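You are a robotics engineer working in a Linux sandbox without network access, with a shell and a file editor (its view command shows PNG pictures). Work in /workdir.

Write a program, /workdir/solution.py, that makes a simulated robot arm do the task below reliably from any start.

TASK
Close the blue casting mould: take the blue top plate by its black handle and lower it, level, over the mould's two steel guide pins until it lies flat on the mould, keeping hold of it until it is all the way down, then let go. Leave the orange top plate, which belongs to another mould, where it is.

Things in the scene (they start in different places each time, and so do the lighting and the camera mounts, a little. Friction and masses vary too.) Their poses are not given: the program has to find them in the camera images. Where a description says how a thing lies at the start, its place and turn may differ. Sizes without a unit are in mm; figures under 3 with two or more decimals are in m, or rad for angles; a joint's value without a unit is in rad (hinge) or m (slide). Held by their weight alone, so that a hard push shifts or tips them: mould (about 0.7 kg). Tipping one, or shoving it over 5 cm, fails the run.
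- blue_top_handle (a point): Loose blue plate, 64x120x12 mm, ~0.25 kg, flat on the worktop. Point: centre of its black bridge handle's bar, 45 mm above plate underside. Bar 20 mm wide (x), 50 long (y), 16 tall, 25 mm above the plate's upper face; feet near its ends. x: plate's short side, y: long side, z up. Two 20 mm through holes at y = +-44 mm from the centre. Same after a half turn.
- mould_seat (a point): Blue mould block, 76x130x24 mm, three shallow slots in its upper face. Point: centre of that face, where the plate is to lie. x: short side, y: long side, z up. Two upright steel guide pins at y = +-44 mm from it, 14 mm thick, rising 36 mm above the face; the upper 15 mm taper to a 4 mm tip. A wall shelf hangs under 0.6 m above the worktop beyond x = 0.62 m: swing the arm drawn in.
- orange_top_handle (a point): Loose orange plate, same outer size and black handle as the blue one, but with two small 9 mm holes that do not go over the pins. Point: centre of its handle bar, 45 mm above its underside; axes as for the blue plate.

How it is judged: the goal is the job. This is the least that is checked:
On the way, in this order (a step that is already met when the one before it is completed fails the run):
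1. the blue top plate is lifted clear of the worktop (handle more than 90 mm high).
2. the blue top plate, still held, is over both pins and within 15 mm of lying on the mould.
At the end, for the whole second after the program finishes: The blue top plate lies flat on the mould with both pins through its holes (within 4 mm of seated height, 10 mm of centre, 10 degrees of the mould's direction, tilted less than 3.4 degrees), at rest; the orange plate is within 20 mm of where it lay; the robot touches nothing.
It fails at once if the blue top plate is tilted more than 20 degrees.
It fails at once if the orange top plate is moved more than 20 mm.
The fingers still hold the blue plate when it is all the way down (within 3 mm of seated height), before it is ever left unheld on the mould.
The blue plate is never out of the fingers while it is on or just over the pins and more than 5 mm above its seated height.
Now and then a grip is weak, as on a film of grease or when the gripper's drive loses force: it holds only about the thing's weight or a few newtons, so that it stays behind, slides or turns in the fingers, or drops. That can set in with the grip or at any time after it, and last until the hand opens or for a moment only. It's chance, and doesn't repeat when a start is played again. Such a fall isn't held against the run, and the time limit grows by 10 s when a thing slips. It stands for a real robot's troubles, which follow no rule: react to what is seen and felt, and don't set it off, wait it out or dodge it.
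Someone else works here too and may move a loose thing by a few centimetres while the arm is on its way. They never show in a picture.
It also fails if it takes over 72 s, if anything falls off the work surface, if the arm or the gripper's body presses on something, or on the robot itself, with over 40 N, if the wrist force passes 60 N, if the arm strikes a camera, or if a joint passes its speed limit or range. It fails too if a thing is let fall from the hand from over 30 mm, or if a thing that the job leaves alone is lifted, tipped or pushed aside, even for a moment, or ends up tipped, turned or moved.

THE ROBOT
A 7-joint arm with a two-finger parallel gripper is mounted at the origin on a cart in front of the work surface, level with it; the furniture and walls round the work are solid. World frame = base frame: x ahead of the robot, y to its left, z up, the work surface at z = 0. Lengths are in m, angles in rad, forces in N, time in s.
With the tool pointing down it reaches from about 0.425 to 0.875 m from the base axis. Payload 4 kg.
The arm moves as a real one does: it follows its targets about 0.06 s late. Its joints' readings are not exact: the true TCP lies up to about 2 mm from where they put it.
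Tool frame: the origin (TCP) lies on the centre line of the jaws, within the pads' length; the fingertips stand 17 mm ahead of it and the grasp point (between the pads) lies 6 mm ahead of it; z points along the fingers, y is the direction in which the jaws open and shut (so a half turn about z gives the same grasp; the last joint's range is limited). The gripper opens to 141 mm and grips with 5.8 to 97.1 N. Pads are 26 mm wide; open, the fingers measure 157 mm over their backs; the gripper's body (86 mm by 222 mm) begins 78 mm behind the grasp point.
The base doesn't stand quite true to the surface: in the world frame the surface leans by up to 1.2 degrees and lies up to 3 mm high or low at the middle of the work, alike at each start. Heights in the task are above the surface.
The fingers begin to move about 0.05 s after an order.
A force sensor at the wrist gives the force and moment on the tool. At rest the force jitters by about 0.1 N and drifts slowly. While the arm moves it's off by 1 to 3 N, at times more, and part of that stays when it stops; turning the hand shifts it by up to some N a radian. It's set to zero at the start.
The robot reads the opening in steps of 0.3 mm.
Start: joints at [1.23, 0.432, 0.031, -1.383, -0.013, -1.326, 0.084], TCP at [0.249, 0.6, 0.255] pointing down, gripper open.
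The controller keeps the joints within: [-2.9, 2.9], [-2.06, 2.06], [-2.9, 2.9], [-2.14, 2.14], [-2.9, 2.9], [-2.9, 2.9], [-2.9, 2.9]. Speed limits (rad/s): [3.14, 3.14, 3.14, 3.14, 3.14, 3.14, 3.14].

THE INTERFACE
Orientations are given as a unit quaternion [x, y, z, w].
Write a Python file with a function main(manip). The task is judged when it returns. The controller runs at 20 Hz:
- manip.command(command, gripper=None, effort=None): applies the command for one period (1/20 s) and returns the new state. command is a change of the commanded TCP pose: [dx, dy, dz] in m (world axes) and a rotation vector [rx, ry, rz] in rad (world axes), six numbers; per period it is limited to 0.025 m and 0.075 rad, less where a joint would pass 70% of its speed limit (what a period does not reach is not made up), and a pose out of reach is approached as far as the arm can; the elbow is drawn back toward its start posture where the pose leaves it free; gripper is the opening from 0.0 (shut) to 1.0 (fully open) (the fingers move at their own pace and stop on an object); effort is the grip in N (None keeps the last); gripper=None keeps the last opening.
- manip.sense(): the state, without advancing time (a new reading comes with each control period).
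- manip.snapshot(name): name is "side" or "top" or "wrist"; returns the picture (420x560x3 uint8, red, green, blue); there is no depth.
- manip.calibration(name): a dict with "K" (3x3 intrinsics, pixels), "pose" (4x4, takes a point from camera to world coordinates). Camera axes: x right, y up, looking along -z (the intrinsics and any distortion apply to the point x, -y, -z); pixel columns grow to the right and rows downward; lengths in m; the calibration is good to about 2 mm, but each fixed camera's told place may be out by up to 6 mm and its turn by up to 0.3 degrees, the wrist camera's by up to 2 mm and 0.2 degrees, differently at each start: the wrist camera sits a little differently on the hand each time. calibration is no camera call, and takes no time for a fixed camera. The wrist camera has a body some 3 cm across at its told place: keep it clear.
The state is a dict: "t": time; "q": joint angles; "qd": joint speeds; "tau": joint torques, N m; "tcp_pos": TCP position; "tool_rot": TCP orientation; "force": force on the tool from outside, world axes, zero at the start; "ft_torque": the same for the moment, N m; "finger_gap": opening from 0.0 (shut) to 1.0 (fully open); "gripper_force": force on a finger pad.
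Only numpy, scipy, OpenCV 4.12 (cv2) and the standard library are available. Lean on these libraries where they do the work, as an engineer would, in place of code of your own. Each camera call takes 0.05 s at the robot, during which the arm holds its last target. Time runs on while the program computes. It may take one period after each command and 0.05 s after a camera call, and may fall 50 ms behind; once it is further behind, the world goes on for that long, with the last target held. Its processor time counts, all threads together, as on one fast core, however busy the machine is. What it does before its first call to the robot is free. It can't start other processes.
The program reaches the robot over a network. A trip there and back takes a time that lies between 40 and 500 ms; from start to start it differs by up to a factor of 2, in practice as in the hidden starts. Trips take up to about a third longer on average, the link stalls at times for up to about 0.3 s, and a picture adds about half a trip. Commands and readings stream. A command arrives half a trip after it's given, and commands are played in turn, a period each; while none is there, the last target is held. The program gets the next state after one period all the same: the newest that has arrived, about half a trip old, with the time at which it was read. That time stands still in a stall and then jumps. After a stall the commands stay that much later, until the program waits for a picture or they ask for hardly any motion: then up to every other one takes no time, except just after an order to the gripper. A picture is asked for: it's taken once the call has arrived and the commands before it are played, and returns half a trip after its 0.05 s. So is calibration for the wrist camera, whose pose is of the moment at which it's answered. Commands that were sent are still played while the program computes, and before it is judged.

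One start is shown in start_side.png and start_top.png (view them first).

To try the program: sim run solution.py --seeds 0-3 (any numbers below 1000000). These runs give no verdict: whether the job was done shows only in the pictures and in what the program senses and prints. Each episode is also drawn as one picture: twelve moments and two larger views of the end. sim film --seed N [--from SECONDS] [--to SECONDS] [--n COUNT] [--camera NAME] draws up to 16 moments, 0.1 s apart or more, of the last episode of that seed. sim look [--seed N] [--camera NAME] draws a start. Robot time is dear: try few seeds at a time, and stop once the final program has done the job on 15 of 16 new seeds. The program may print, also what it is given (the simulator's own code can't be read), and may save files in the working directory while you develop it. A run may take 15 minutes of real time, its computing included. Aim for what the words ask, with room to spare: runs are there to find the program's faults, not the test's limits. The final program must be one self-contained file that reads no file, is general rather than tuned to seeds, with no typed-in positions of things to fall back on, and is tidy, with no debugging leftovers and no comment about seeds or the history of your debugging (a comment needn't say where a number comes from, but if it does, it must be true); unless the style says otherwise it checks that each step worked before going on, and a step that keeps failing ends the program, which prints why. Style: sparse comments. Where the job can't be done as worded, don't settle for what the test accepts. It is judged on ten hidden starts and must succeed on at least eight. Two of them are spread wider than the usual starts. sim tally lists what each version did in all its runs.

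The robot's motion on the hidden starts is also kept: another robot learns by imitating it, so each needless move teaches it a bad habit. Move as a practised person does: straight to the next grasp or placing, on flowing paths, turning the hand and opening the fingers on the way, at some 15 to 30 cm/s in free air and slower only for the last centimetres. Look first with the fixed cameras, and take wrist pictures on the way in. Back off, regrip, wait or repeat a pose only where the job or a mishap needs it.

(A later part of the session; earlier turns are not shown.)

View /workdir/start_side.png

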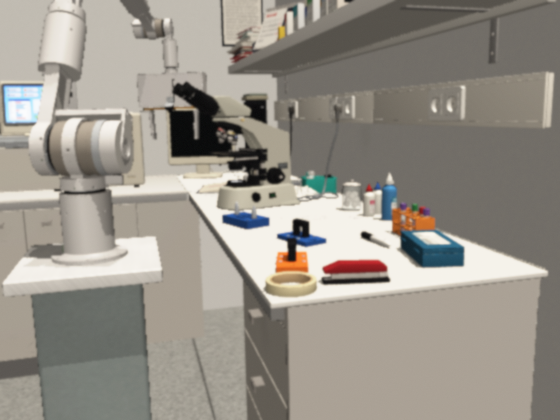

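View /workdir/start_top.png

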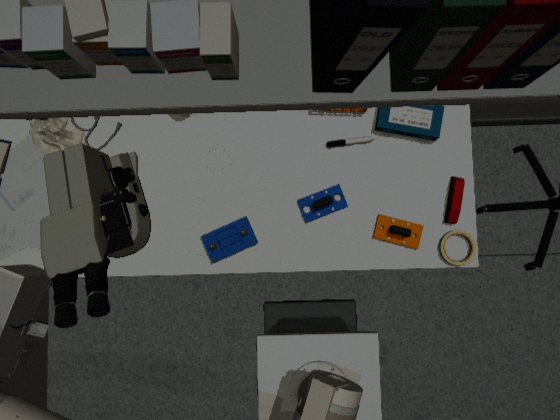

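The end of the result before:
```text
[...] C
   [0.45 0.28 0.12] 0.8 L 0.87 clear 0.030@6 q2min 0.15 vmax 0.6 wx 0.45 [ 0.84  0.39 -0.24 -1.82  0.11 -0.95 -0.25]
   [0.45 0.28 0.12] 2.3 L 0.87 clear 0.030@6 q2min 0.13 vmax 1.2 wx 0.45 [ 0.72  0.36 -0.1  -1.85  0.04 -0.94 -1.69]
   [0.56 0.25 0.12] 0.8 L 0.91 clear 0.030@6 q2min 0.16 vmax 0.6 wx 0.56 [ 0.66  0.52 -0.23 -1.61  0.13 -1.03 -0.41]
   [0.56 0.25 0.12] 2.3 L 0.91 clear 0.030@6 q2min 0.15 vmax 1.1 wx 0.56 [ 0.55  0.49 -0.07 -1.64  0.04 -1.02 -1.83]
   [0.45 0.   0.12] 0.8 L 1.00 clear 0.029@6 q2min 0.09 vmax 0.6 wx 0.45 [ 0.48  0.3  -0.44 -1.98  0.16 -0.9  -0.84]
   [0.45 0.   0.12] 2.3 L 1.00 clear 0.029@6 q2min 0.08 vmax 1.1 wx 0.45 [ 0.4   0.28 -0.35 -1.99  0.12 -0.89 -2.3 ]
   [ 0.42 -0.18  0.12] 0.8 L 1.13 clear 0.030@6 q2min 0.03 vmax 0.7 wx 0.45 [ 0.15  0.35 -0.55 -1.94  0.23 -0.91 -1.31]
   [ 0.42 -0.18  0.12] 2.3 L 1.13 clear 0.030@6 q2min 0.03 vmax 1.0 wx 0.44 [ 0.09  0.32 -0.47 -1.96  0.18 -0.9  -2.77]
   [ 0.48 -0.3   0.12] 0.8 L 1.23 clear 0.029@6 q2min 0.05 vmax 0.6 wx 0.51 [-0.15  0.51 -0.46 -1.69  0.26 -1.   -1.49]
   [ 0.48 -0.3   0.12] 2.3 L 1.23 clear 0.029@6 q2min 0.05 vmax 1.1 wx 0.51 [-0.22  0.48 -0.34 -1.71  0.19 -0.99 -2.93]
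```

```bash
cd /workdir; cat > solution.py <<'E'
"""Close the blue mould: lower its top plate over the guide pins, then let go.

Poses are 4x4 matrices. A part's frame is at the centre of its underside, x along
its long side, z up. The hand frame is the tool frame turned over so that z is up.
"""
import itertools
from collections import namedtuple

import cv2
import numpy as np
from scipy.interpolate import BSpline, interp1d
from scipy.ndimage import uniform_filter1d
from scipy.spatial.transform import Rotation

cv2.setNumThreads(1)
inv, norm = np.linalg.inv, np.linalg.norm

PERIOD = 0.05
FAST, NEAR, LOWER, CREEP = 0.28, 0.09, 0.045, 0.005
ACCEL = 0.7
FULL_GAP, OPEN_GAP, BAR_WIDTH = 0.141, 0.062, 0.020
GRIP = 20.0
WRIST_RANGE = 2.65
MIN_REACH = 0.435

GRASP_HEIGHT = 0.048
LOOK_HEIGHT = 0.108
CARRY_HEIGHT = 0.080
PIN_HEIGHT = 0.036
# Held this far off the mould's centre, the plate leaves the mould's end in view.
PEEK = np.array([-0.010, -0.005, 0.0])
# The swing from the start posture: over the microscope and short of the shelf.
SWING = [(0.21, 0.63, 0.45), (0.25, 0.53, 0.50), (0.45, 0.22, 0.49)]

# Prior standard deviations of a fit: x, y, z, roll, pitch, yaw.
FROM_ABOVE = (0.02, 0.02, 1e-4, 1e-4, 1e-4, 0.2)
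LYING = (0.02, 0.02, 0.006, 0.003, 0.003, 0.2)
FALLEN = (0.02, 0.02, 0.02, 0.2, 0.2, 0.2)
IN_HAND = (0.005, 0.002, 0.006, 0.003, 0.02, 0.005)

Fit = namedtuple("Fit", "pose support sure")


class Failure(Exception):
    """The job cannot go on."""


class Dropped(Exception):
    """The plate is no longer between the fingers."""


def pose(position=(0, 0, 0), angles=(0, 0, 0)):
    T = np.eye(4)
    T[:3, :3] = Rotation.from_euler("xyz", angles).as_matrix()
    T[:3, 3] = position
    return T


def angles_of(T):
    return Rotation.from_matrix(T[:3, :3]).as_euler("xyz")


def apply(T, points):
    return points @ T[:3, :3].T + T[:3, 3]


def up(height):
    return pose((0, 0, height))


def tilt(T):
    return np.arccos(min(T[2, 2], 1.0))


def wrap(angle):
    return (angle + np.pi) % (2 * np.pi) - np.pi


def box(xs, ys, zs):
    return np.array(list(itertools.product(xs, ys, zs)))


TURN_OVER = pose(angles=(np.pi, 0, 0))
HALF_TURN = pose(angles=(0, 0, np.pi))


def fill(image, points, value):
    hull = cv2.convexHull(np.round(points * 16).astype(np.int32))
    cv2.fillConvexPoly(image, hull, value, shift=4)


def sample(image, pixels, border=0):
    return cv2.remap(image, pixels.astype(np.float32), None, cv2.INTER_LINEAR, borderValue=border)


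class Part:
    """A blue block, described by the lines at which its blue ends."""

    def __init__(self, length, width, height, holes=(), studs=(), fittings=()):
        a, b = length / 2, width / 2
        self.height, self.fittings = height, fittings
        self.corners = box((-a, a), (-b, b), (0, height))
        rows = []
        for s in (-1, 1):
            rows += [(x, s * b, 0, s, 0) for x in np.linspace(0.003 - a, a - 0.003, 48)]
            rows += [(s * a, y, s, 0, 0) for y in np.linspace(0.003 - b, b - 0.003, 26)]
        circle = [(np.cos(t), np.sin(t)) for t in np.linspace(0, 2 * np.pi, 16, endpoint=False)]
        for kind, discs in ((1, holes), (2, studs)):
            rows += [(x + r * c, y + r * s, -c, -s, kind) for x, y, r in discs for c, s in circle]
        rows = np.array(rows)
        self.points, self.normals = rows[:, :2], rows[:, 2:4]
        self.on_rim, self.on_stud = rows[:, 4] == 0, rows[:, 4] == 2

    def outline(self, eye):
        """Edge points seen from eye: a wall that faces the eye ends at its foot."""
        facing = np.sum((eye[:2] - self.points) * self.normals, axis=1) > 0
        return np.c_[self.points, np.where(facing & ~self.on_stud, 0, self.height)]


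PLATE = Part(0.120, 0.064, 0.012,
             holes=box((-0.044, 0.044), [0], [0.010]),
             studs=box((-0.020, 0.020), (-0.024, 0.024), [0.004]),
             fittings=[box((-0.025, 0.025), (-0.010, 0.010), (0.012, 0.053))])
MOULD = Part(0.130, 0.076, 0.024,
             fittings=[box((x - 0.006, x + 0.006), (-0.006, 0.006), (0.024, 0.056))
                       for x in (-0.044, 0.044)])


class View:
    """A picture with its camera, in which parts are located."""

    def __init__(self, image, K, camera):
        self.K, self.eye, self.to_camera = K, camera[:3, 3], inv(camera @ TURN_OVER)
        red, _, blue = cv2.split(cv2.GaussianBlur(image.astype(np.float32), (3, 3), 0.6))
        self.blueness = blue - red
        self.blue = (self.blueness > 0.25 * blue + 5).astype(np.float32)
        self.hidden = np.zeros_like(self.blue)

    def project(self, points):
        p = apply(self.to_camera, points) @ self.K.T
        return p[..., :2] / p[..., 2:]

    def cover(self, T, solids, margin=3):
        """Mask of the pixels covered by convex solids at pose T."""
        mask = np.zeros_like(self.blue)
        for corners in solids:
            fill(mask, self.project(apply(T, corners)), 1)
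        return cv2.dilate(mask, np.ones((2 * margin + 1,) * 2, np.uint8))

    def search(self, part, guess, span, turns, cell=0.002, backdrop=0):
        """Coarse level pose near guess, by matching templates in the plane of the upper face.

        backdrop masks the pixels that are blue with or without the part.
        """
        centre = guess[:3, 3] + (0, 0, part.height)
        radius = int(0.088 / cell)
        nx, ny = (int(s / cell) for s in span)
        x, y = np.meshgrid(*(np.arange(-n - radius, n + radius + 1) * cell for n in (nx, ny)))
        pixels = self.project(centre + np.dstack([x, y, 0 * x]))
        seen = 1 - self.hidden
        scene = sample(cv2.merge([self.blue * seen * (1 - backdrop), (1 - self.blue) * seen]), pixels)
        distance = np.hypot(x, y)[radius:-radius, radius:-radius]
        face = part.corners[1::2]
        layers = [(face + np.sign(face) * (0.008, 0.008, 0), (-1, 0)), (face, (1, -1))]
        layers += [(fitting, (-1, 1)) for fitting in part.fittings]
        results = []
        for turn in turns:
            T = pose(guess[:3, 3], (0, 0, angles_of(guess)[2] + turn))
            template = np.zeros((2 * radius + 1, 2 * radius + 1, 2), np.float32)
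            for corners, value in layers:
                rays = apply(T, corners) - self.eye
                flat = self.eye + rays * (centre[2] - self.eye[2]) / rays[:, 2:]
                fill(template, (flat - centre)[:, :2] / cell + radius, value)
            scores = cv2.matchTemplate(scene, template, cv2.TM_CCORR) - 0.2 * distance / cell
            _, score, _, (i, j) = cv2.minMaxLoc(scores)
            T[:2, 3] += (i - nx) * cell, (j - ny) * cell
            results.append((score, T))
        return max(results, key=lambda result: result[0])[1]

    def find_edges(self, pixels, normals, reach):
        """Distance along each normal to the nearest end of the blue, or NaN."""
        steps = np.arange(-reach, reach + 1)
        blue = sample(self.blue, pixels[:, None] + steps[:, None] * normals[:, None]) > 0.5
        ends = blue[:, :-1] & ~blue[:, 1:]
        middles = steps[:-1] + 0.5
        rough = middles[np.where(ends, abs(middles), np.inf).argmin(axis=1)]
        across = pixels[:, None] + (rough[:, None] + np.arange(-3, 4))[..., None] * normals[:, None]
        fall = -np.diff(sample(self.blueness, across), axis=1)
        weight = np.maximum(fall - 0.15 * fall.max(axis=1, keepdims=True), 1e-6)
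        fine = rough + weight @ np.arange(-2.5, 3) / weight.sum(axis=1)
        return np.where(ends.any(axis=1), fine, np.nan)

    def fit(self, part, guess, sigmas, reach=10, backdrop=None, rim_only=False):
        """Refine a pose by a robust fit of the part's outline to the edges of the blue."""
        T, sigmas = guess, np.array(sigmas)
        outward = np.c_[part.normals, np.zeros(len(part.normals))]
        for scale in np.geomspace(reach / 2, 0.7, 9):
            points = part.outline(apply(inv(T), self.eye))
            pixels = self.project(apply(T, points))
            along = self.project(apply(T, points + 1e-4 * np.cross(outward, (0, 0, 1)))) - pixels
            normals = along[:, ::-1] * (1, -1) / norm(along, axis=1, keepdims=True)
            shown = sample(self.hidden + self.cover(T, part.fittings), pixels[None], 1)[0] == 0
            if backdrop is not None:
                shown &= part.on_stud | (sample(backdrop, pixels[None])[0] == 0)
            if rim_only:
                shown &= part.on_rim
            error = self.find_edges(pixels, normals, reach)
            found = shown & np.isfinite(error)
            error = np.where(found, error, 0)
            weight = found / (1 + (error / (2 * scale)) ** 2) ** 2
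            motions = [*np.eye(3), *(np.cross(axis, points) for axis in np.eye(3))]
            J = np.array([np.sum((self.project(apply(T, points + 1e-5 * m)) - pixels) * normals, axis=1)
                          for m in motions]) / 1e-5
            drift = inv(guess) @ T
            covariance = inv(J * weight @ J.T + np.diag(sigmas ** -2))
            step = covariance @ (J @ (weight * error) - np.r_[drift[:3, 3], angles_of(drift)] / sigmas ** 2)
            T = T @ pose(step[:3], step[3:])
        support = np.sum(found & (abs(error) < 1.5)) / max(shown.sum(), 1)
        spread = np.sqrt(np.diag(covariance))
        return Fit(T, support, support > 0.7 and max(*spread[:2], 0.06 * spread[5]) < 0.001)


def trajectory(control, speed, min_time):
    """One point per period along a spline, within the speed and acceleration limits."""
    degree = min(3, len(control) - 1)
    knots = np.r_[[0] * degree, np.linspace(0, 1, len(control) - degree + 1), [1] * degree]
    points = BSpline(knots, np.array(control), degree)(np.linspace(0, 1, 150))
    chords = np.diff(points, axis=0)
    ds = norm(chords, axis=1) + 1e-9
    s = np.r_[0, np.cumsum(ds)]
    bend = norm(np.diff(chords / ds[:, None], axis=0), axis=1) / ds[1:] + 1e-9
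    cap = np.r_[0, np.minimum(speed ** 2, ACCEL / bend), 0]
    v = np.sqrt(np.min(cap + 2 * ACCEL * abs(s - s[:, None]), axis=1))
    t = np.r_[0, np.cumsum(2 * ds / (v[1:] + v[:-1]))]
    count = int(max(t[-1], min_time) / PERIOD) + 2
    timed = interp1d(t, points, axis=0)(np.r_[np.linspace(0, t[-1], count), t[-1]])
    return uniform_filter1d(timed, 3, axis=0, mode="nearest")


class Arm:
    def __init__(self, manip):
        self.manip = manip
        calibration = manip.calibration("wrist")
        self.state = manip.sense()
        self.K, self.mount = calibration["K"], inv(self.hand) @ calibration["pose"]
        self.target = self.hand
        self.stride = np.zeros(3)
        self.gap = OPEN_GAP
        self.last_held = None
        self.loads = [self.state["force"][2]]

    @property
    def hand(self):
        T = pose(self.state["tcp_pos"])
        T[:3, :3] = Rotation.from_quat(self.state["tool_rot"]).as_matrix()
        return T @ TURN_OVER

    @property
    def opening(self):
        return self.state["finger_gap"] * FULL_GAP

    def load(self, periods):
        return np.median(self.loads[-periods:])

    def wrist_angle(self, goal):
        """Roughly where the last joint will stand with the hand at goal."""
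        def twist(T):
            return np.arctan2(T[1, 3], T[0, 3]) - angles_of(T)[2]
        return wrap(self.state["q"][6] + twist(goal) - twist(self.hand))

    def turn(self, start, goal):
        """Turn of the hand from start to goal, the way round that the last joint allows."""
        swing = np.arctan2(goal[1, 3], goal[0, 3]) - np.arctan2(start[1, 3], start[0, 3])
        return swing - self.wrist_angle(goal) + self.wrist_angle(start)

    def step(self, target):
        self.stride = target[:3, 3] - self.target[:3, 3]
        turn = Rotation.from_matrix(target[:3, :3] @ self.target[:3, :3].T).as_rotvec()
        self.state = self.manip.command(np.r_[self.stride, turn], self.gap / FULL_GAP, GRIP)
        self.target = target
        self.loads.append(self.state["force"][2])
        self.check_hold()

    def check_hold(self):
        if self.last_held is not None:
            if self.opening < BAR_WIDTH - 0.004:
                raise Dropped
            self.last_held = self.hand

    def hold(self, periods, until=lambda: False):
        for _ in range(periods):
            self.step(self.target)
            if until():
                return True
        return False

    def brake(self):
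        stride = self.stride
        for share in np.linspace(1, 0, int(norm(stride) / (2 * ACCEL * PERIOD ** 2)) + 2)[1:]:
            self.step(pose(share * stride) @ self.target)

    def move(self, goal, via=(), speed=FAST, turning=(0.0, 0.7), until=lambda: False):
        """Flow past the via points to goal, turning during the given share of the way.

        Returns True if until() cut the move short.
        """
        start = angles_of(self.target)
        change = np.r_[(angles_of(goal) - start)[:2], self.turn(self.target, goal)]
        first, last = turning
        points = trajectory([self.target[:3, 3], *via, goal[:3, 3]], speed,
                            1.1 * norm(change) / (last - first))
        shares = np.clip((np.linspace(0, 1, len(points)) - first) / (last - first), 0, 1)
        for point, u in zip(points, shares):
            self.step(pose(point, start + change * u * u * (3 - 2 * u)))
            if until():
                return True
        return False

    def close(self):
        self.gap = 0.0
        self.hold(30, lambda: self.opening < BAR_WIDTH + 0.002)
        self.hold(2)
        if abs(self.opening - BAR_WIDTH) < 0.003:
            self.last_held = self.hand
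        return self.last_held is not None

    def open(self):
        self.gap, self.last_held = OPEN_GAP, None

    def release(self):
        self.open()
        if not self.hold(40, lambda: self.opening > BAR_WIDTH + 0.004):
            raise Failure("the fingers do not open")

    def look(self):
        """Wrist picture, with the gripper masked out."""
        self.hold(2)
        image = self.manip.snapshot("wrist")
        self.state = self.manip.sense()
        self.check_hold()
        view = View(image, self.K, self.hand @ self.mount)
        inner = self.opening / 2
        solids = [box((-0.043, 0.022), (-0.111, 0.111), (0.072, 0.1))]
        solids += [box((-0.014, 0.014), (s * inner, s * (inner + 0.009)), (-0.017, 0.072)) for s in (-1, 1)]
        view.hidden = view.cover(self.hand, solids, margin=7)
        # The controller does not make up motion that it had to cut short.
        if norm(self.hand[:3, 3] - self.target[:3, 3]) > 0.003:
            self.hold(6)
            self.target = self.hand
        return view


class Job:
    def __init__(self, manip):
        self.manip = manip
        self.arm = Arm(manip)
        self.plate = self.mould = None
        self.in_hand = up(-GRASP_HEIGHT)

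    @property
    def seat(self):
        return self.mould @ up(MOULD.height)

    def survey(self):
        """Find the mould and the plate anywhere in the top camera's view of the worktop."""
        calibration = self.manip.calibration("top")
        for _ in range(3):
            view = View(self.manip.snapshot("top"), calibration["K"], calibration["pose"])
            axis = calibration["pose"][:3, 2]
            middle = pose(view.eye - axis * view.eye[2] / axis[2])
            fits = []
            for part in (MOULD, PLATE):
                guess = view.search(part, middle, (0.22, 0.48), np.radians(range(0, 180, 10)), cell=0.005)
                fits.append(view.fit(part, guess, FROM_ABOVE, reach=5, rim_only=True))
                view.hidden = view.cover(fits[-1].pose, [part.corners], margin=1)
            if all(fit.sure for fit in fits):
                self.mould, self.plate = (fit.pose for fit in fits)
                return
        raise Failure("the top camera does not show the blue mould and its plate")

    def choose_ends(self):
        """Both parts are the same after a half turn: take the ends that need least turning."""
        arm = self.arm

        def cost(pair):
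            excess = sum(max(abs(arm.wrist_angle(T)) - WRIST_RANGE, 0) for T in pair)
            return abs(arm.turn(arm.target, pair[0])) + 2 * abs(arm.turn(*pair)) + 100 * excess

        ends = [(T, T @ HALF_TURN) for T in (self.plate, self.mould)]
        self.plate, self.mould = min(itertools.product(*ends), key=cost)

    def over_plate(self, extra=0.0):
        return pose(self.plate[:3, 3] + (0, 0, LOOK_HEIGHT + extra), (0, 0, angles_of(self.plate)[2]))

    def sight_plate(self):
        """Locate the loose plate from where the hand is, moving only if that view is poor."""
        for attempt in range(3):
            if attempt:
                self.arm.move(self.over_plate(0.05 * attempt))
            view = self.arm.look()
            backdrop = view.cover(self.mould, [MOULD.corners])
            guess = view.search(PLATE, self.plate, (0.06, 0.06), np.radians(range(-24, 25, 6)), backdrop=backdrop)
            fit = view.fit(PLATE, guess, LYING, backdrop=backdrop)
            if not (fit.sure and fit.support > 0.9):
                fits = [fit]
                for rise in (0, 0.015, 0.03):
                    start = up(self.mould[2, 3] + rise - self.plate[2, 3]) @ self.plate
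                    guess = view.search(PLATE, start, (0.13, 0.13), np.radians(range(-90, 90, 6)), 0.003, backdrop)
                    fits.append(view.fit(PLATE, guess, FALLEN, 14, backdrop))
                fit = max(fits, key=lambda f: (f.sure, f.support))
            if fit.support > 0.5:
                self.plate = fit.pose
            if fit.sure:
                return
        raise Failure("the wrist camera does not find the blue plate")

    def approach(self):
        self.choose_ends()
        surveyed = self.plate
        self.arm.move(self.over_plate(), SWING, turning=(0.2, 0.95))
        self.sight_plate()
        # Unless the plate was moved, the difference is the top camera's error, shared by the mould.
        error = self.plate[:3, 3] - surveyed[:3, 3]
        self.mould = (pose(error) if norm(error[:2]) < 0.014 else up(error[2])) @ self.mould

    def grasp(self):
        arm = self.arm
        for _ in range(3):
            self.choose_ends()
            self.in_hand = up(-GRASP_HEIGHT)
            via = [(self.plate @ up(GRASP_HEIGHT + h))[:3, 3] for h in (0.05, 0.04, 0.03, 0.015)]
            free = arm.load(3)
            blocked = arm.move(self.plate @ up(GRASP_HEIGHT), via, NEAR, (0, 0.55),
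                               until=lambda: arm.load(1) > free + 10)
            if not blocked and arm.close():
                return
            print("missed the handle, trying again")
            arm.release()
            arm.move(up(self.over_plate()[2, 3] - arm.target[2, 3]) @ arm.target)
            self.sight_plate()
        raise Failure("the fingers keep missing the handle")

    def over_mould(self, offset):
        return self.mould @ pose(offset) @ up(CARRY_HEIGHT) @ inv(self.in_hand)

    def carry(self):
        goal = self.over_mould(PEEK)
        start, end = self.arm.target[:3, 3], goal[:3, 3]
        top = np.r_[start[:2], end[2]]
        lead = top + (end - top) * min(0.3, 0.05 / norm(end - top))
        middle = (top + end) / 2
        middle[:2] *= max(1, MIN_REACH / norm(middle[:2]))
        rise = [start + share * (top - start) for share in (0.25, 0.5, 1)]
        self.arm.move(goal, [*rise, lead, middle], turning=(0.3, 0.95))

    def sight_held_plate(self, view):
        hand = self.arm.hand
        backdrop = view.cover(self.mould, [MOULD.corners], margin=5)
        fits = [view.fit(PLATE, hand @ up(-slide) @ self.in_hand, IN_HAND, backdrop=backdrop)
                for slide in (0, 0.012)]
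        fit = fits[fits[1].support > fits[0].support + 0.1]
        if fit.support > 0.5:
            self.in_hand = inv(hand) @ fit.pose

    def sight_mould(self):
        """Locate the mould and the held plate in one picture, so the camera's error cancels."""
        for attempt in range(4):
            if attempt:
                self.arm.move(self.over_mould(PEEK * (1 + 2 * attempt) + (0, 0, 0.02 * (attempt - 1))))
            view = self.arm.look()
            self.sight_held_plate(view)
            held = view.cover(self.arm.hand @ self.in_hand, [PLATE.corners, *PLATE.fittings])
            view.hidden = np.maximum(view.hidden, held)
            guess = view.search(MOULD, self.mould, (0.06, 0.06), np.radians(range(-24, 25, 4)))
            fit = view.fit(MOULD, guess, LYING)
            if fit.support > 0.7:
                self.mould = fit.pose
            if fit.sure:
                return
        raise Failure("the wrist camera does not find the mould")

    def height_over_seat(self):
        return (inv(self.seat) @ self.arm.hand @ self.in_hand)[2, 3]

    def lower(self, via=()):
        """Lower the plate until something bears it. Returns whether that is the seat."""
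        arm = self.arm
        goal = self.seat @ inv(self.in_hand)
        hanging = arm.load(8)
        landed = arm.move(up(0.001) @ goal, via, LOWER, (0, 0.3), until=lambda: arm.load(1) > hanging + 9)
        hanging = arm.load(15)
        while not landed and arm.target[2, 3] > goal[2, 3] - 0.008:
            arm.step(up(-CREEP * PERIOD) @ arm.target)
            landed = arm.load(2) > hanging + 3.5
        if landed and self.height_over_seat() < 0.004:
            return True
        self.sight_held_plate(arm.look())
        return abs(self.height_over_seat()) < 0.004

    def place(self):
        for _ in range(3):
            self.sight_mould()
            heights = PIN_HEIGHT + np.array([0.012, 0.004, -0.004, -0.018])
            if self.lower([(self.seat @ up(h) @ inv(self.in_hand))[:3, 3] for h in heights]):
                return
            print("the plate stopped short of its seat, trying again")
            goal = self.over_mould(PEEK)
            clear = np.r_[self.arm.target[:2, 3], goal[2, 3]]
            self.arm.move(goal, [clear - (0, 0, 0.01), clear], NEAR, (0.6, 1))
        raise Failure("the plate does not go down over the pins")

    def plate_is_seated(self):
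        offset = inv(self.seat) @ self.plate
        return (norm(offset[:2, 3]) < 0.008 and abs(offset[2, 3]) < 0.006
                and abs(offset[1, 0]) < 0.15 and tilt(offset) < 0.06)

    def let_go(self):
        self.plate = self.arm.hand @ self.in_hand
        self.arm.release()
        self.arm.move(up(LOOK_HEIGHT - GRASP_HEIGHT) @ self.arm.target)
        self.sight_plate()

    def recover(self):
        """Go back over the place where the plate left the fingers and find it."""
        arm = self.arm
        lost = arm.last_held
        arm.open()
        arm.brake()
        self.plate = pose((*lost[:2, 3], self.plate[2, 3]), (0, 0, angles_of(lost)[2]))
        arm.move(self.over_plate(0.025))
        self.sight_plate()
        if tilt(self.plate) > 0.5:
            raise Failure("the plate fell and lies too steeply to be taken by its handle")

    def run(self):
        self.survey()
        self.approach()
        for _ in range(4):
            try:
                self.grasp()
                self.carry()
                self.place()
            except Dropped:
                print("the plate slipped out of the fingers, fetching it again")
                self.recover()
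                continue
            self.let_go()
            if self.plate_is_seated():
                return
            print("the plate is not flat on the mould, taking it again")
        raise Failure("the plate is not seated after four grasps")


def main(manip):
    try:
        Job(manip).run()
        print("the mould is closed")
    except Failure as failure:
        print("stopped:", failure)
E
cat > vt.py <<'E'
from solution import *
import pickle,time
np.set_printoptions(precision=2,suppress=True,linewidth=200)
def show(n,f):print(n,f.pose[:3,3]*1000,np.degrees(angles_of(f.pose)),'%.2f'%f.support,f.sure)
log,pics=pickle.load(open('d/e412.pkl','rb'))
class M:
    i=1
    def calibration(s,n):return pics[0][2] if n=='top' else pics[1][2]
    def sense(s):return pics[s.i][3]
    def snapshot(s,n):return pics[0][1] if n=='top' else pics[s.i][1]
    def command(s,*a):return s.sense()
m=M();j=Job(m);t=time.process_time();j.survey();print(time.process_time()-t,j.plate[:3,3]*1e3,j.mould[:3,3]*1e3);j.choose_ends()
of=View.fit;ims=[]
def fit(v,part,*a,**k):
    f=of(v,part,*a,**k);show('plate' if part is PLATE else 'mould',f)
    im=pics[m.i][1].copy();im[v.hidden>0,0]=200
    for p in v.project(apply(f.pose,part.outline(apply(inv(f.pose),v.eye)))):cv2.circle(im,tuple(np.round(p).astype(int)),0,(255,255,0))
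    ims.append(im);return f
View.fit=fit
for m.i in(2,3):t=time.process_time();j.sight_plate();print(time.process_time()-t)
show('free',of(j.arm.look(),PLATE,j.plate,FALLEN))
for m.i in(7,8,10):t=time.process_time();j.sight_mould();print(time.process_time()-t,j.in_hand[:3,3]*1e3,np.degrees(angles_of(j.in_hand)))
m.i=11;j.sight_held_plate(j.arm.look());print(j.height_over_seat());j.plate=j.arm.hand@j.in_hand
m.i=12;j.sight_plate();print(j.plate_is_seated())
ims=[ims[i] for i in(1,4,5,6,7,9)]
cv2.imwrite('a.png',np.vstack([np.hstack(ims[:3]),np.hstack(ims[3:])])[...,::-1])
E
OMP_NUM_THREADS=1 python3 vt.py
```

View /workdir/a.png

```text
0.12726807800000006 [ 412.74 -179.63   -0.  ] [447.6 119.7  -0. ]
plate [ 419.25 -190.51   -8.6 ] [ 0.03  0.03 80.51] 1.00 True
0.032574234000000035
plate [ 417.25 -189.23   -5.2 ] [ 0.02  0.02 80.39] 1.00 True
0.03853000900000003
free [ 417.05 -189.17   -4.8 ] [ 1.14  0.38 80.31] 1.00 True
plate [475.76 120.73  77.32] [ -0.11   0.01 115.38] 0.74 True
plate [475.8  120.72  77.13] [ -0.1   -0.03 115.39] 0.75 True
Traceback (most recent call last):
  File "/workdir/vt.py", line 22, in <module>
    for m.i in(7,8,10):t=time.process_time();j.sight_mould();print(time.process_time()-t,j.in_hand[:3,3]*1e3,np.degrees(angles_of(j.in_hand)))
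                                             ~~~~~~~~~~~~~^^
  File "/workdir/solution.py", line 471, in sight_mould
    self.sight_held_plate(view)
    ~~~~~~~~~~~~~~~~~~~~~^^^^^^
  File "/workdir/solution.py", line 461, in sight_held_plate
    fit = fits[fits[1].support > fits[0].support + 0.1]
          ~~~~^^^^^^^^^^^^^^^^^^^^^^^^^^^^^^^^^^^^^^^^^
TypeError: list indices must be integers or slices, not numpy.bool
```

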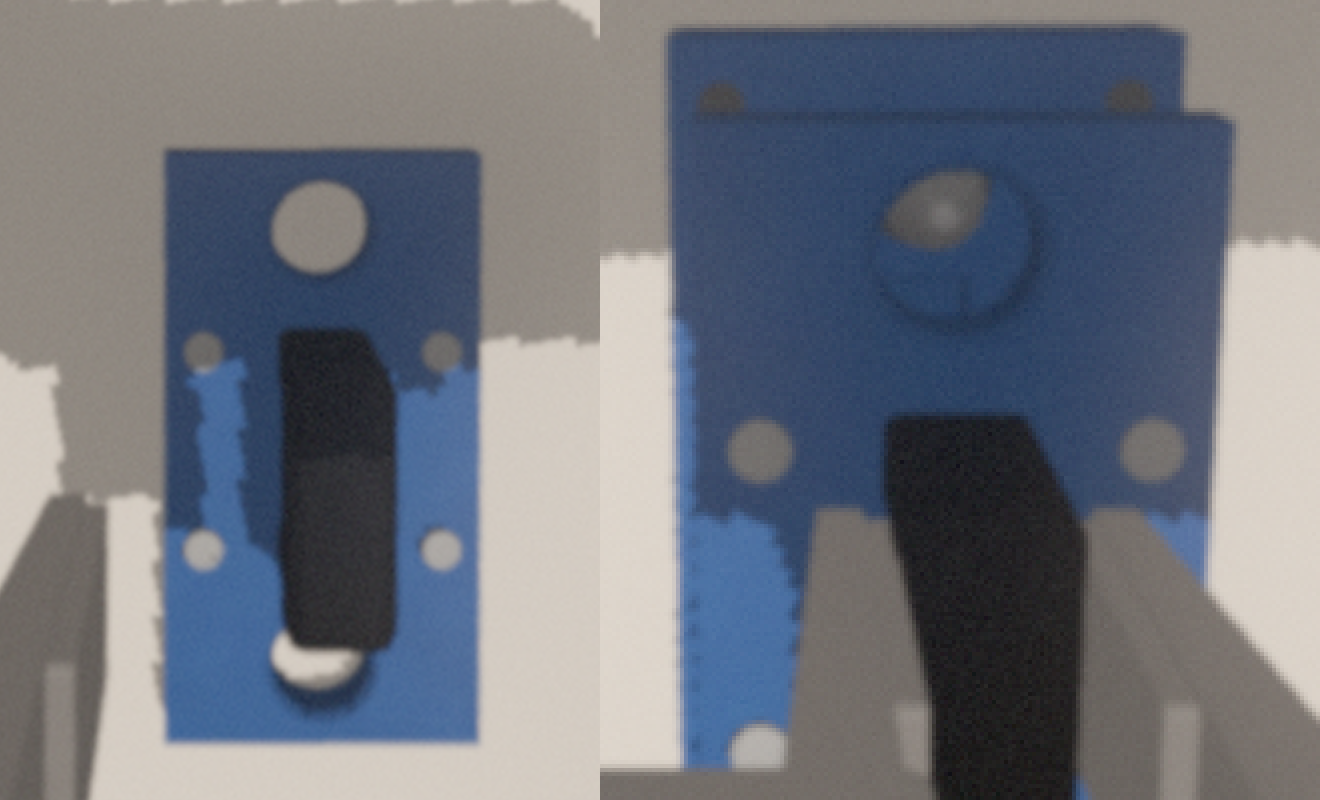

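```bash
cd /workdir; python3 - <<'E'
s=open('solution.py').read()
s=s.replace('''        fits = [view.fit(PLATE, hand @ up(-slide) @ self.in_hand, IN_HAND, backdrop=backdrop)
                for slide in (0, 0.012)]
        fit = fits[fits[1].support > fits[0].support + 0.1]
''','''        firm, slid = (view.fit(PLATE, hand @ up(-slide) @ self.in_hand, IN_HAND, backdrop=backdrop)
                      for slide in (0, 0.012))
        fit = slid if slid.support > firm.support + 0.1 else firm
''')
open('solution.py','w').write(s)
E
OMP_NUM_THREADS=1 python3 vt.py; wc -l solution.py
```

View /workdir/a.png

```text
0.13927178699999998 [ 412.74 -179.63   -0.  ] [447.6 119.7  -0. ]
plate [ 419.25 -190.51   -8.6 ] [ 0.03  0.03 80.51] 1.00 True
0.03897443900000008
plate [ 417.25 -189.23   -5.2 ] [ 0.02  0.02 80.39] 1.00 True
0.03909367099999994
free [ 417.05 -189.17   -4.8 ] [ 1.14  0.38 80.31] 1.00 True
plate [475.76 120.73  77.32] [ -0.11   0.01 115.38] 0.74 True
plate [475.8  120.72  77.13] [ -0.1   -0.03 115.39] 0.75 True
mould [452.54 113.9   -1.56] [ -0.    -0.01 116.03] 1.00 True
0.07099421499999992 [ -7.96   0.72 -53.04] [-0.   -0.15  0.06]
plate [476.32 120.58  77.15] [ -0.09   0.02 115.4 ] 0.77 True
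plate [476.36 120.56  76.88] [ -0.09  -0.09 115.41] 0.77 True
mould [452.02 112.49  -1.48] [ -0.    -0.01 115.92] 1.00 True
0.07926042100000008 [ -8.     0.69 -53.25] [-0.   -0.12  0.14]
plate [453.23 109.98  66.79] [ -0.09  -0.11 115.39] 0.87 True
plate [453.29 109.95  66.58] [ -0.09  -0.15 115.39] 0.85 True
mould [452.8  112.67  -0.96] [ -0.    -0.   115.84] 1.00 True
0.08117904200000003 [ -8.13   0.75 -53.57] [ 0.01 -0.24  0.1 ]
plate [454.2  110.33  24.6 ] [ -0.16  -0.96 115.34] 1.00 True
plate [454.3  110.21  24.12] [ -0.16  -0.94 115.35] 1.00 True
0.0015611844756818344
plate [454.34 110.29  25.58] [ -0.01  -0.01 115.56] 1.00 True
True
559 solution.py
```

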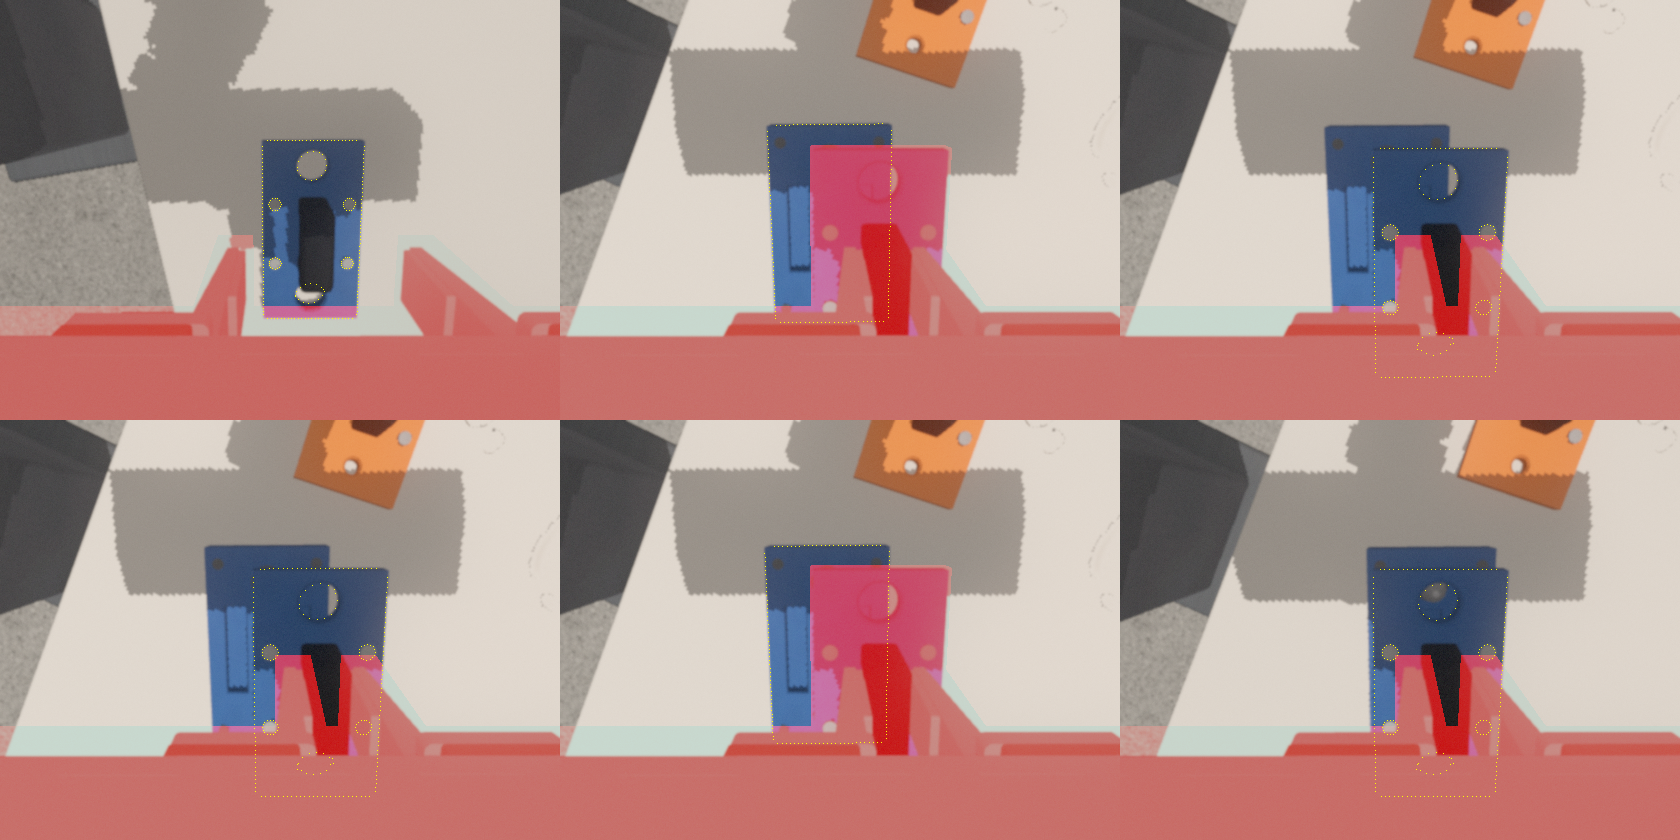

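```bash
cd /workdir; sed -i 's/box((-0.014, 0.014), (s \* inner/box((-0.013, 0.013), (s * inner/; s/solids, margin=7/solids, margin=5/' solution.py
cat > hooks.py <<'E'

import pickle, os, traceback
np.set_printoptions(precision=1,suppress=True,linewidth=200)
class Rec:
    def __init__(s,m):s.m=m;s.log=[];s.pics=[];s.cal={}
    def sense(s):return s.m.sense()
    def calibration(s,n):s.cal[n]=s.m.calibration(n);s.cal[n+'_s']=s.m.sense();return s.cal[n]
    def snapshot(s,n):
        im=s.m.snapshot(n);s.pics.append((n,im,s.m.sense(),len(s.log)));return im
    def command(s,c,g=None,e=None):
        g,e=s.tamper(g,e);st=s.m.command(c,g,e);s.log.append((st,np.array(c),g));return st
    def tamper(s,g,e):return g,e
_fit=View.fit
def fit(v,part,*a,**k):
    f=_fit(v,part,*a,**k);print('     ','plate' if part is PLATE else 'mould',f.pose[:3,3]*1000,np.degrees(angles_of(f.pose)),'%.2f'%f.support,f.sure,
      ('tilt',(_fit(v,part,f.pose,FALLEN,**k).pose[:2,2]*573)) if a[1] is LYING and part is PLATE else '');return f
View.fit=fit
def tr(n):
    o=getattr(Job,n)
    def w(j,*a,**k):
        r=o(j,*a,**k);print('%.2f'%j.arm.state['t'],n,r,'err',(j.arm.hand-j.arm.target)[:3,3]*1e3,'F',j.arm.state['force'],*(('inhand',j.in_hand[:3,3]*1e3,np.degrees(angles_of(j.in_hand)),'h %.1f'%(j.height_over_seat()*1e3)) if n in('lower',) else ()));return r
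    setattr(Job,n,w)
for n in 'approach grasp carry lower let_go recover'.split():tr(n)
_main=main
def main(m):
    r=Rec(m)
    try:_main(r)
    finally:
        f='d/r%d.pkl'%(int(r.cal['top']['pose'][0,3]*1e7)%10000);print(f);pickle.dump((r.log,r.pics,r.cal),open(f,'wb'))
E
cat solution.py hooks.py > dev.py; sim run dev.py --seeds 0-3
```

```text
seed 0: ran (13.89 s, 0.25 s of it while the program computed)
  peaks (forces smoothed over 0.04 s; joint_speed as a share of its limit): {'wrist_N': 30.3, 'joint_speed': 0.23}
  printed:
          mould [ 497.8 -228.2   -0. ] [-0.  0. 62.] 1.00 True 
          plate [437.5 -69.2  -0. ] [-0.  -0.  97.7] 1.00 True 
          plate [437.4 -67.7  -4. ] [ 0.   0.  98.1] 0.98 True ('tilt', array([8.1, 4.4]))
    5.56 approach None err [0. 0. 0.] F [0.5 0.7 0.1]
    7.21 grasp None err [-0.5 -2.5 -0.3] F [-0.1 -0.2 -0.5]
    8.81 carry None err [-6.7  4.5  1.2] F [ 0.4 -4.1 -2.3]
          plate [ 498.6 -240.1   71.5] [ 0.1  0.4 61.6] 1.00 True 
          plate [ 498.6 -240.1   71.4] [ 0.1  0.4 61.6] 1.00 True 
          mould [ 498.1 -227.2   -6.4] [ 0.   0.  62.7] 1.00 True 
    10.95 lower True err [-0.4 -2.4  2.6] F [-0.3  1.4  9. ] inhand [  0.8  -1.1 -51.4] [0.  0.4 0. ] h 2.8
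          plate [ 499.2 -230.3   21.5] [ 0.  -0.  62.6] 1.00 True ('tilt', array([ 0.5, -8.4]))
    12.45 let_go None err [-0.9 -2.2 -0.3] F [ 0.6 -0.2  0.2]
    the mould is closed
    d/r8257.pkl
seed 1: ran (15.08 s, 0.23 s of it while the program computed)
  peaks (forces smoothed over 0.04 s; joint_speed as a share of its limit): {'wrist_N': 13.55, 'joint_speed': 0.23}
  printed:
          mould [447.6 119.7  -0. ] [ -0.    0.  115.6] 1.00 True 
          plate [ 412.7 -179.7   -0. ] [-0.  -0.  80.5] 1.00 True 
          plate [ 416.8 -188.6   -5.6] [ 0.   0.  80.4] 0.99 True ('tilt', array([14. ,  0.3]))
    5.96 approach None err [0. 0. 0.] F [ 0.8 -0.4  0.1]
    7.72 grasp None err [ 0.2 -1.8 -0.3] F [ 1.4 -0.1  0.2]
    9.75 carry None err [ -3.2 -19.9   1.1] F [ 1.7  2.1 -2.1]
          plate [458.6 103.5  77. ] [  0.    0.3 115.5] 0.76 True 
          plate [458.6 103.4  76.9] [  0.    0.2 115.5] 0.76 True 
          mould [452.3 112.4  -1.1] [ -0.   -0.  115.9] 1.00 True 
    12.04 lower True err [-0.5 -1.5  2. ] F [0.5 0.7 5.6] inhand [  1.8   0.6 -45.3] [0.  0.2 0. ] h 1.5
          plate [452.4 111.4  25.3] [ -0.   -0.  115.7] 1.00 True ('tilt', array([  1.4, -10.1]))
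    13.62 let_go None err [-0.8 -1.4 -0.7] F [1.5 0.4 0.1]
    the mould is closed
    d/r5792.pkl
seed 2: ran (15.66 s, 0.22 s of it while the program computed)
  peaks (forces smoothed over 0.04 s; joint_speed as a share of its limit): {'wrist_N': 18.26, 'joint_speed': 0.19}; upsets: ['blue_top was moved 19 mm at 4.8 s']
  printed:
          mould [479.7 286.3  -0. ] [ 0.   0.  66.6] 1.00 True 
          plate [517.8 -12.2  -0. ] [-0.  -0.  62.4] 1.00 True 
          plate [530.8 -22.4  -5.4] [-0.1  0.  62.5] 0.96 True ('tilt', array([-2.9,  6.8]))
    5.98 approach None err [0. 0. 0.] F [ 0.6 -0.3  0.2]
    7.83 grasp None err [-0.7 -0.4 -1. ] F [0.5 0.3 3.9]
    9.83 carry None err [  6.2 -41.5   2.5] F [ 0.9  0.1 -3.4]
          plate [479.8 275.2  78.4] [ 0.   0.  66.6] 1.00 True 
          plate [479.8 275.1  78.2] [ 0.  -0.  66.6] 0.98 True 
          mould [474.6 280.   -1.3] [-0.  -0.  66.4] 1.00 True 
    12.31 lower True err [-0.1 -0.7  3.1] F [ 1.7 -0.7 10.4] inhand [ -0.8  -1.  -44.1] [ 0.   0.  -0.1] h 2.6
          plate [475.  280.2  27.2] [ 0.  -0.  66.5] 1.00 True ('tilt', array([ 4.7, -9.7]))
    14.13 let_go None err [-0.5 -0.7 -0.7] F [ 0.9 -0.4  0. ]
    the mould is closed
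    d/r9955.pkl
seed 3: ran (15.08 s, 0.23 s of it while the program computed)
  peaks (forces smoothed over 0.04 s; joint_speed as a share of its limit): {'wrist_N': 13.79, 'joint_speed': 0.21}; upsets: ['blue_top was moved 25 mm at 4.5 s']
  printed:
          mould [458.4 -14.9  -0. ] [-0.  -0.  94.8] 1.00 True 
          plate [ 437.4 -212.1   -0. ] [-0.  -0.  78.3] 1.00 True 
          plate [ 427.  -181.2   -5.3] [ 0.  -0.1 78.5] 0.97 True ('tilt', array([ 9.4, -7.6]))
    6.04 approach None err [0. 0. 0.] F [ 0.4 -0.8  0.2]
    8.00 grasp None err [-0.5 -1.7 -0. ] F [-0.  -0.1  1.6]
    9.50 carry None err [ -3.6 -17.7   0.2] F [ 1.2 -0.1 -1.8]
          plate [464.4 -28.1  77.5] [-0.1 -0.2 94.6] 1.00 True 
          plate [464.4 -28.1  77.3] [-0.1 -0.2 94.6] 1.00 True 
          mould [460.8  -8.6  -2. ] [ 0.  -0.  94.8] 1.00 True 
    12.03 lower True err [-0.3 -1.8  1.9] F [-0.4 -0.7  1.7] inhand [ -2.   -0.7 -45.5] [ 0.  -0.2  0. ] h 1.2
          plate [461.4  -9.7  24.1] [-0.  -0.  94.7] 1.00 True ('tilt', array([-4.1, -7.2]))
    13.60 let_go None err [-0.8 -1.5 -0.6] F [ 0.6 -0.3 -0.6]
    the mould is closed
    d/r2202.pkl
seed 0 drawn, picture: /workdir/pics/film_7_0.png
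seed 1 drawn, picture: /workdir/pics/film_7_1.png
seed 2 drawn, picture: /workdir/pics/film_7_2.png
seed 3 drawn, picture: /workdir/pics/film_7_3.png
4 run
```

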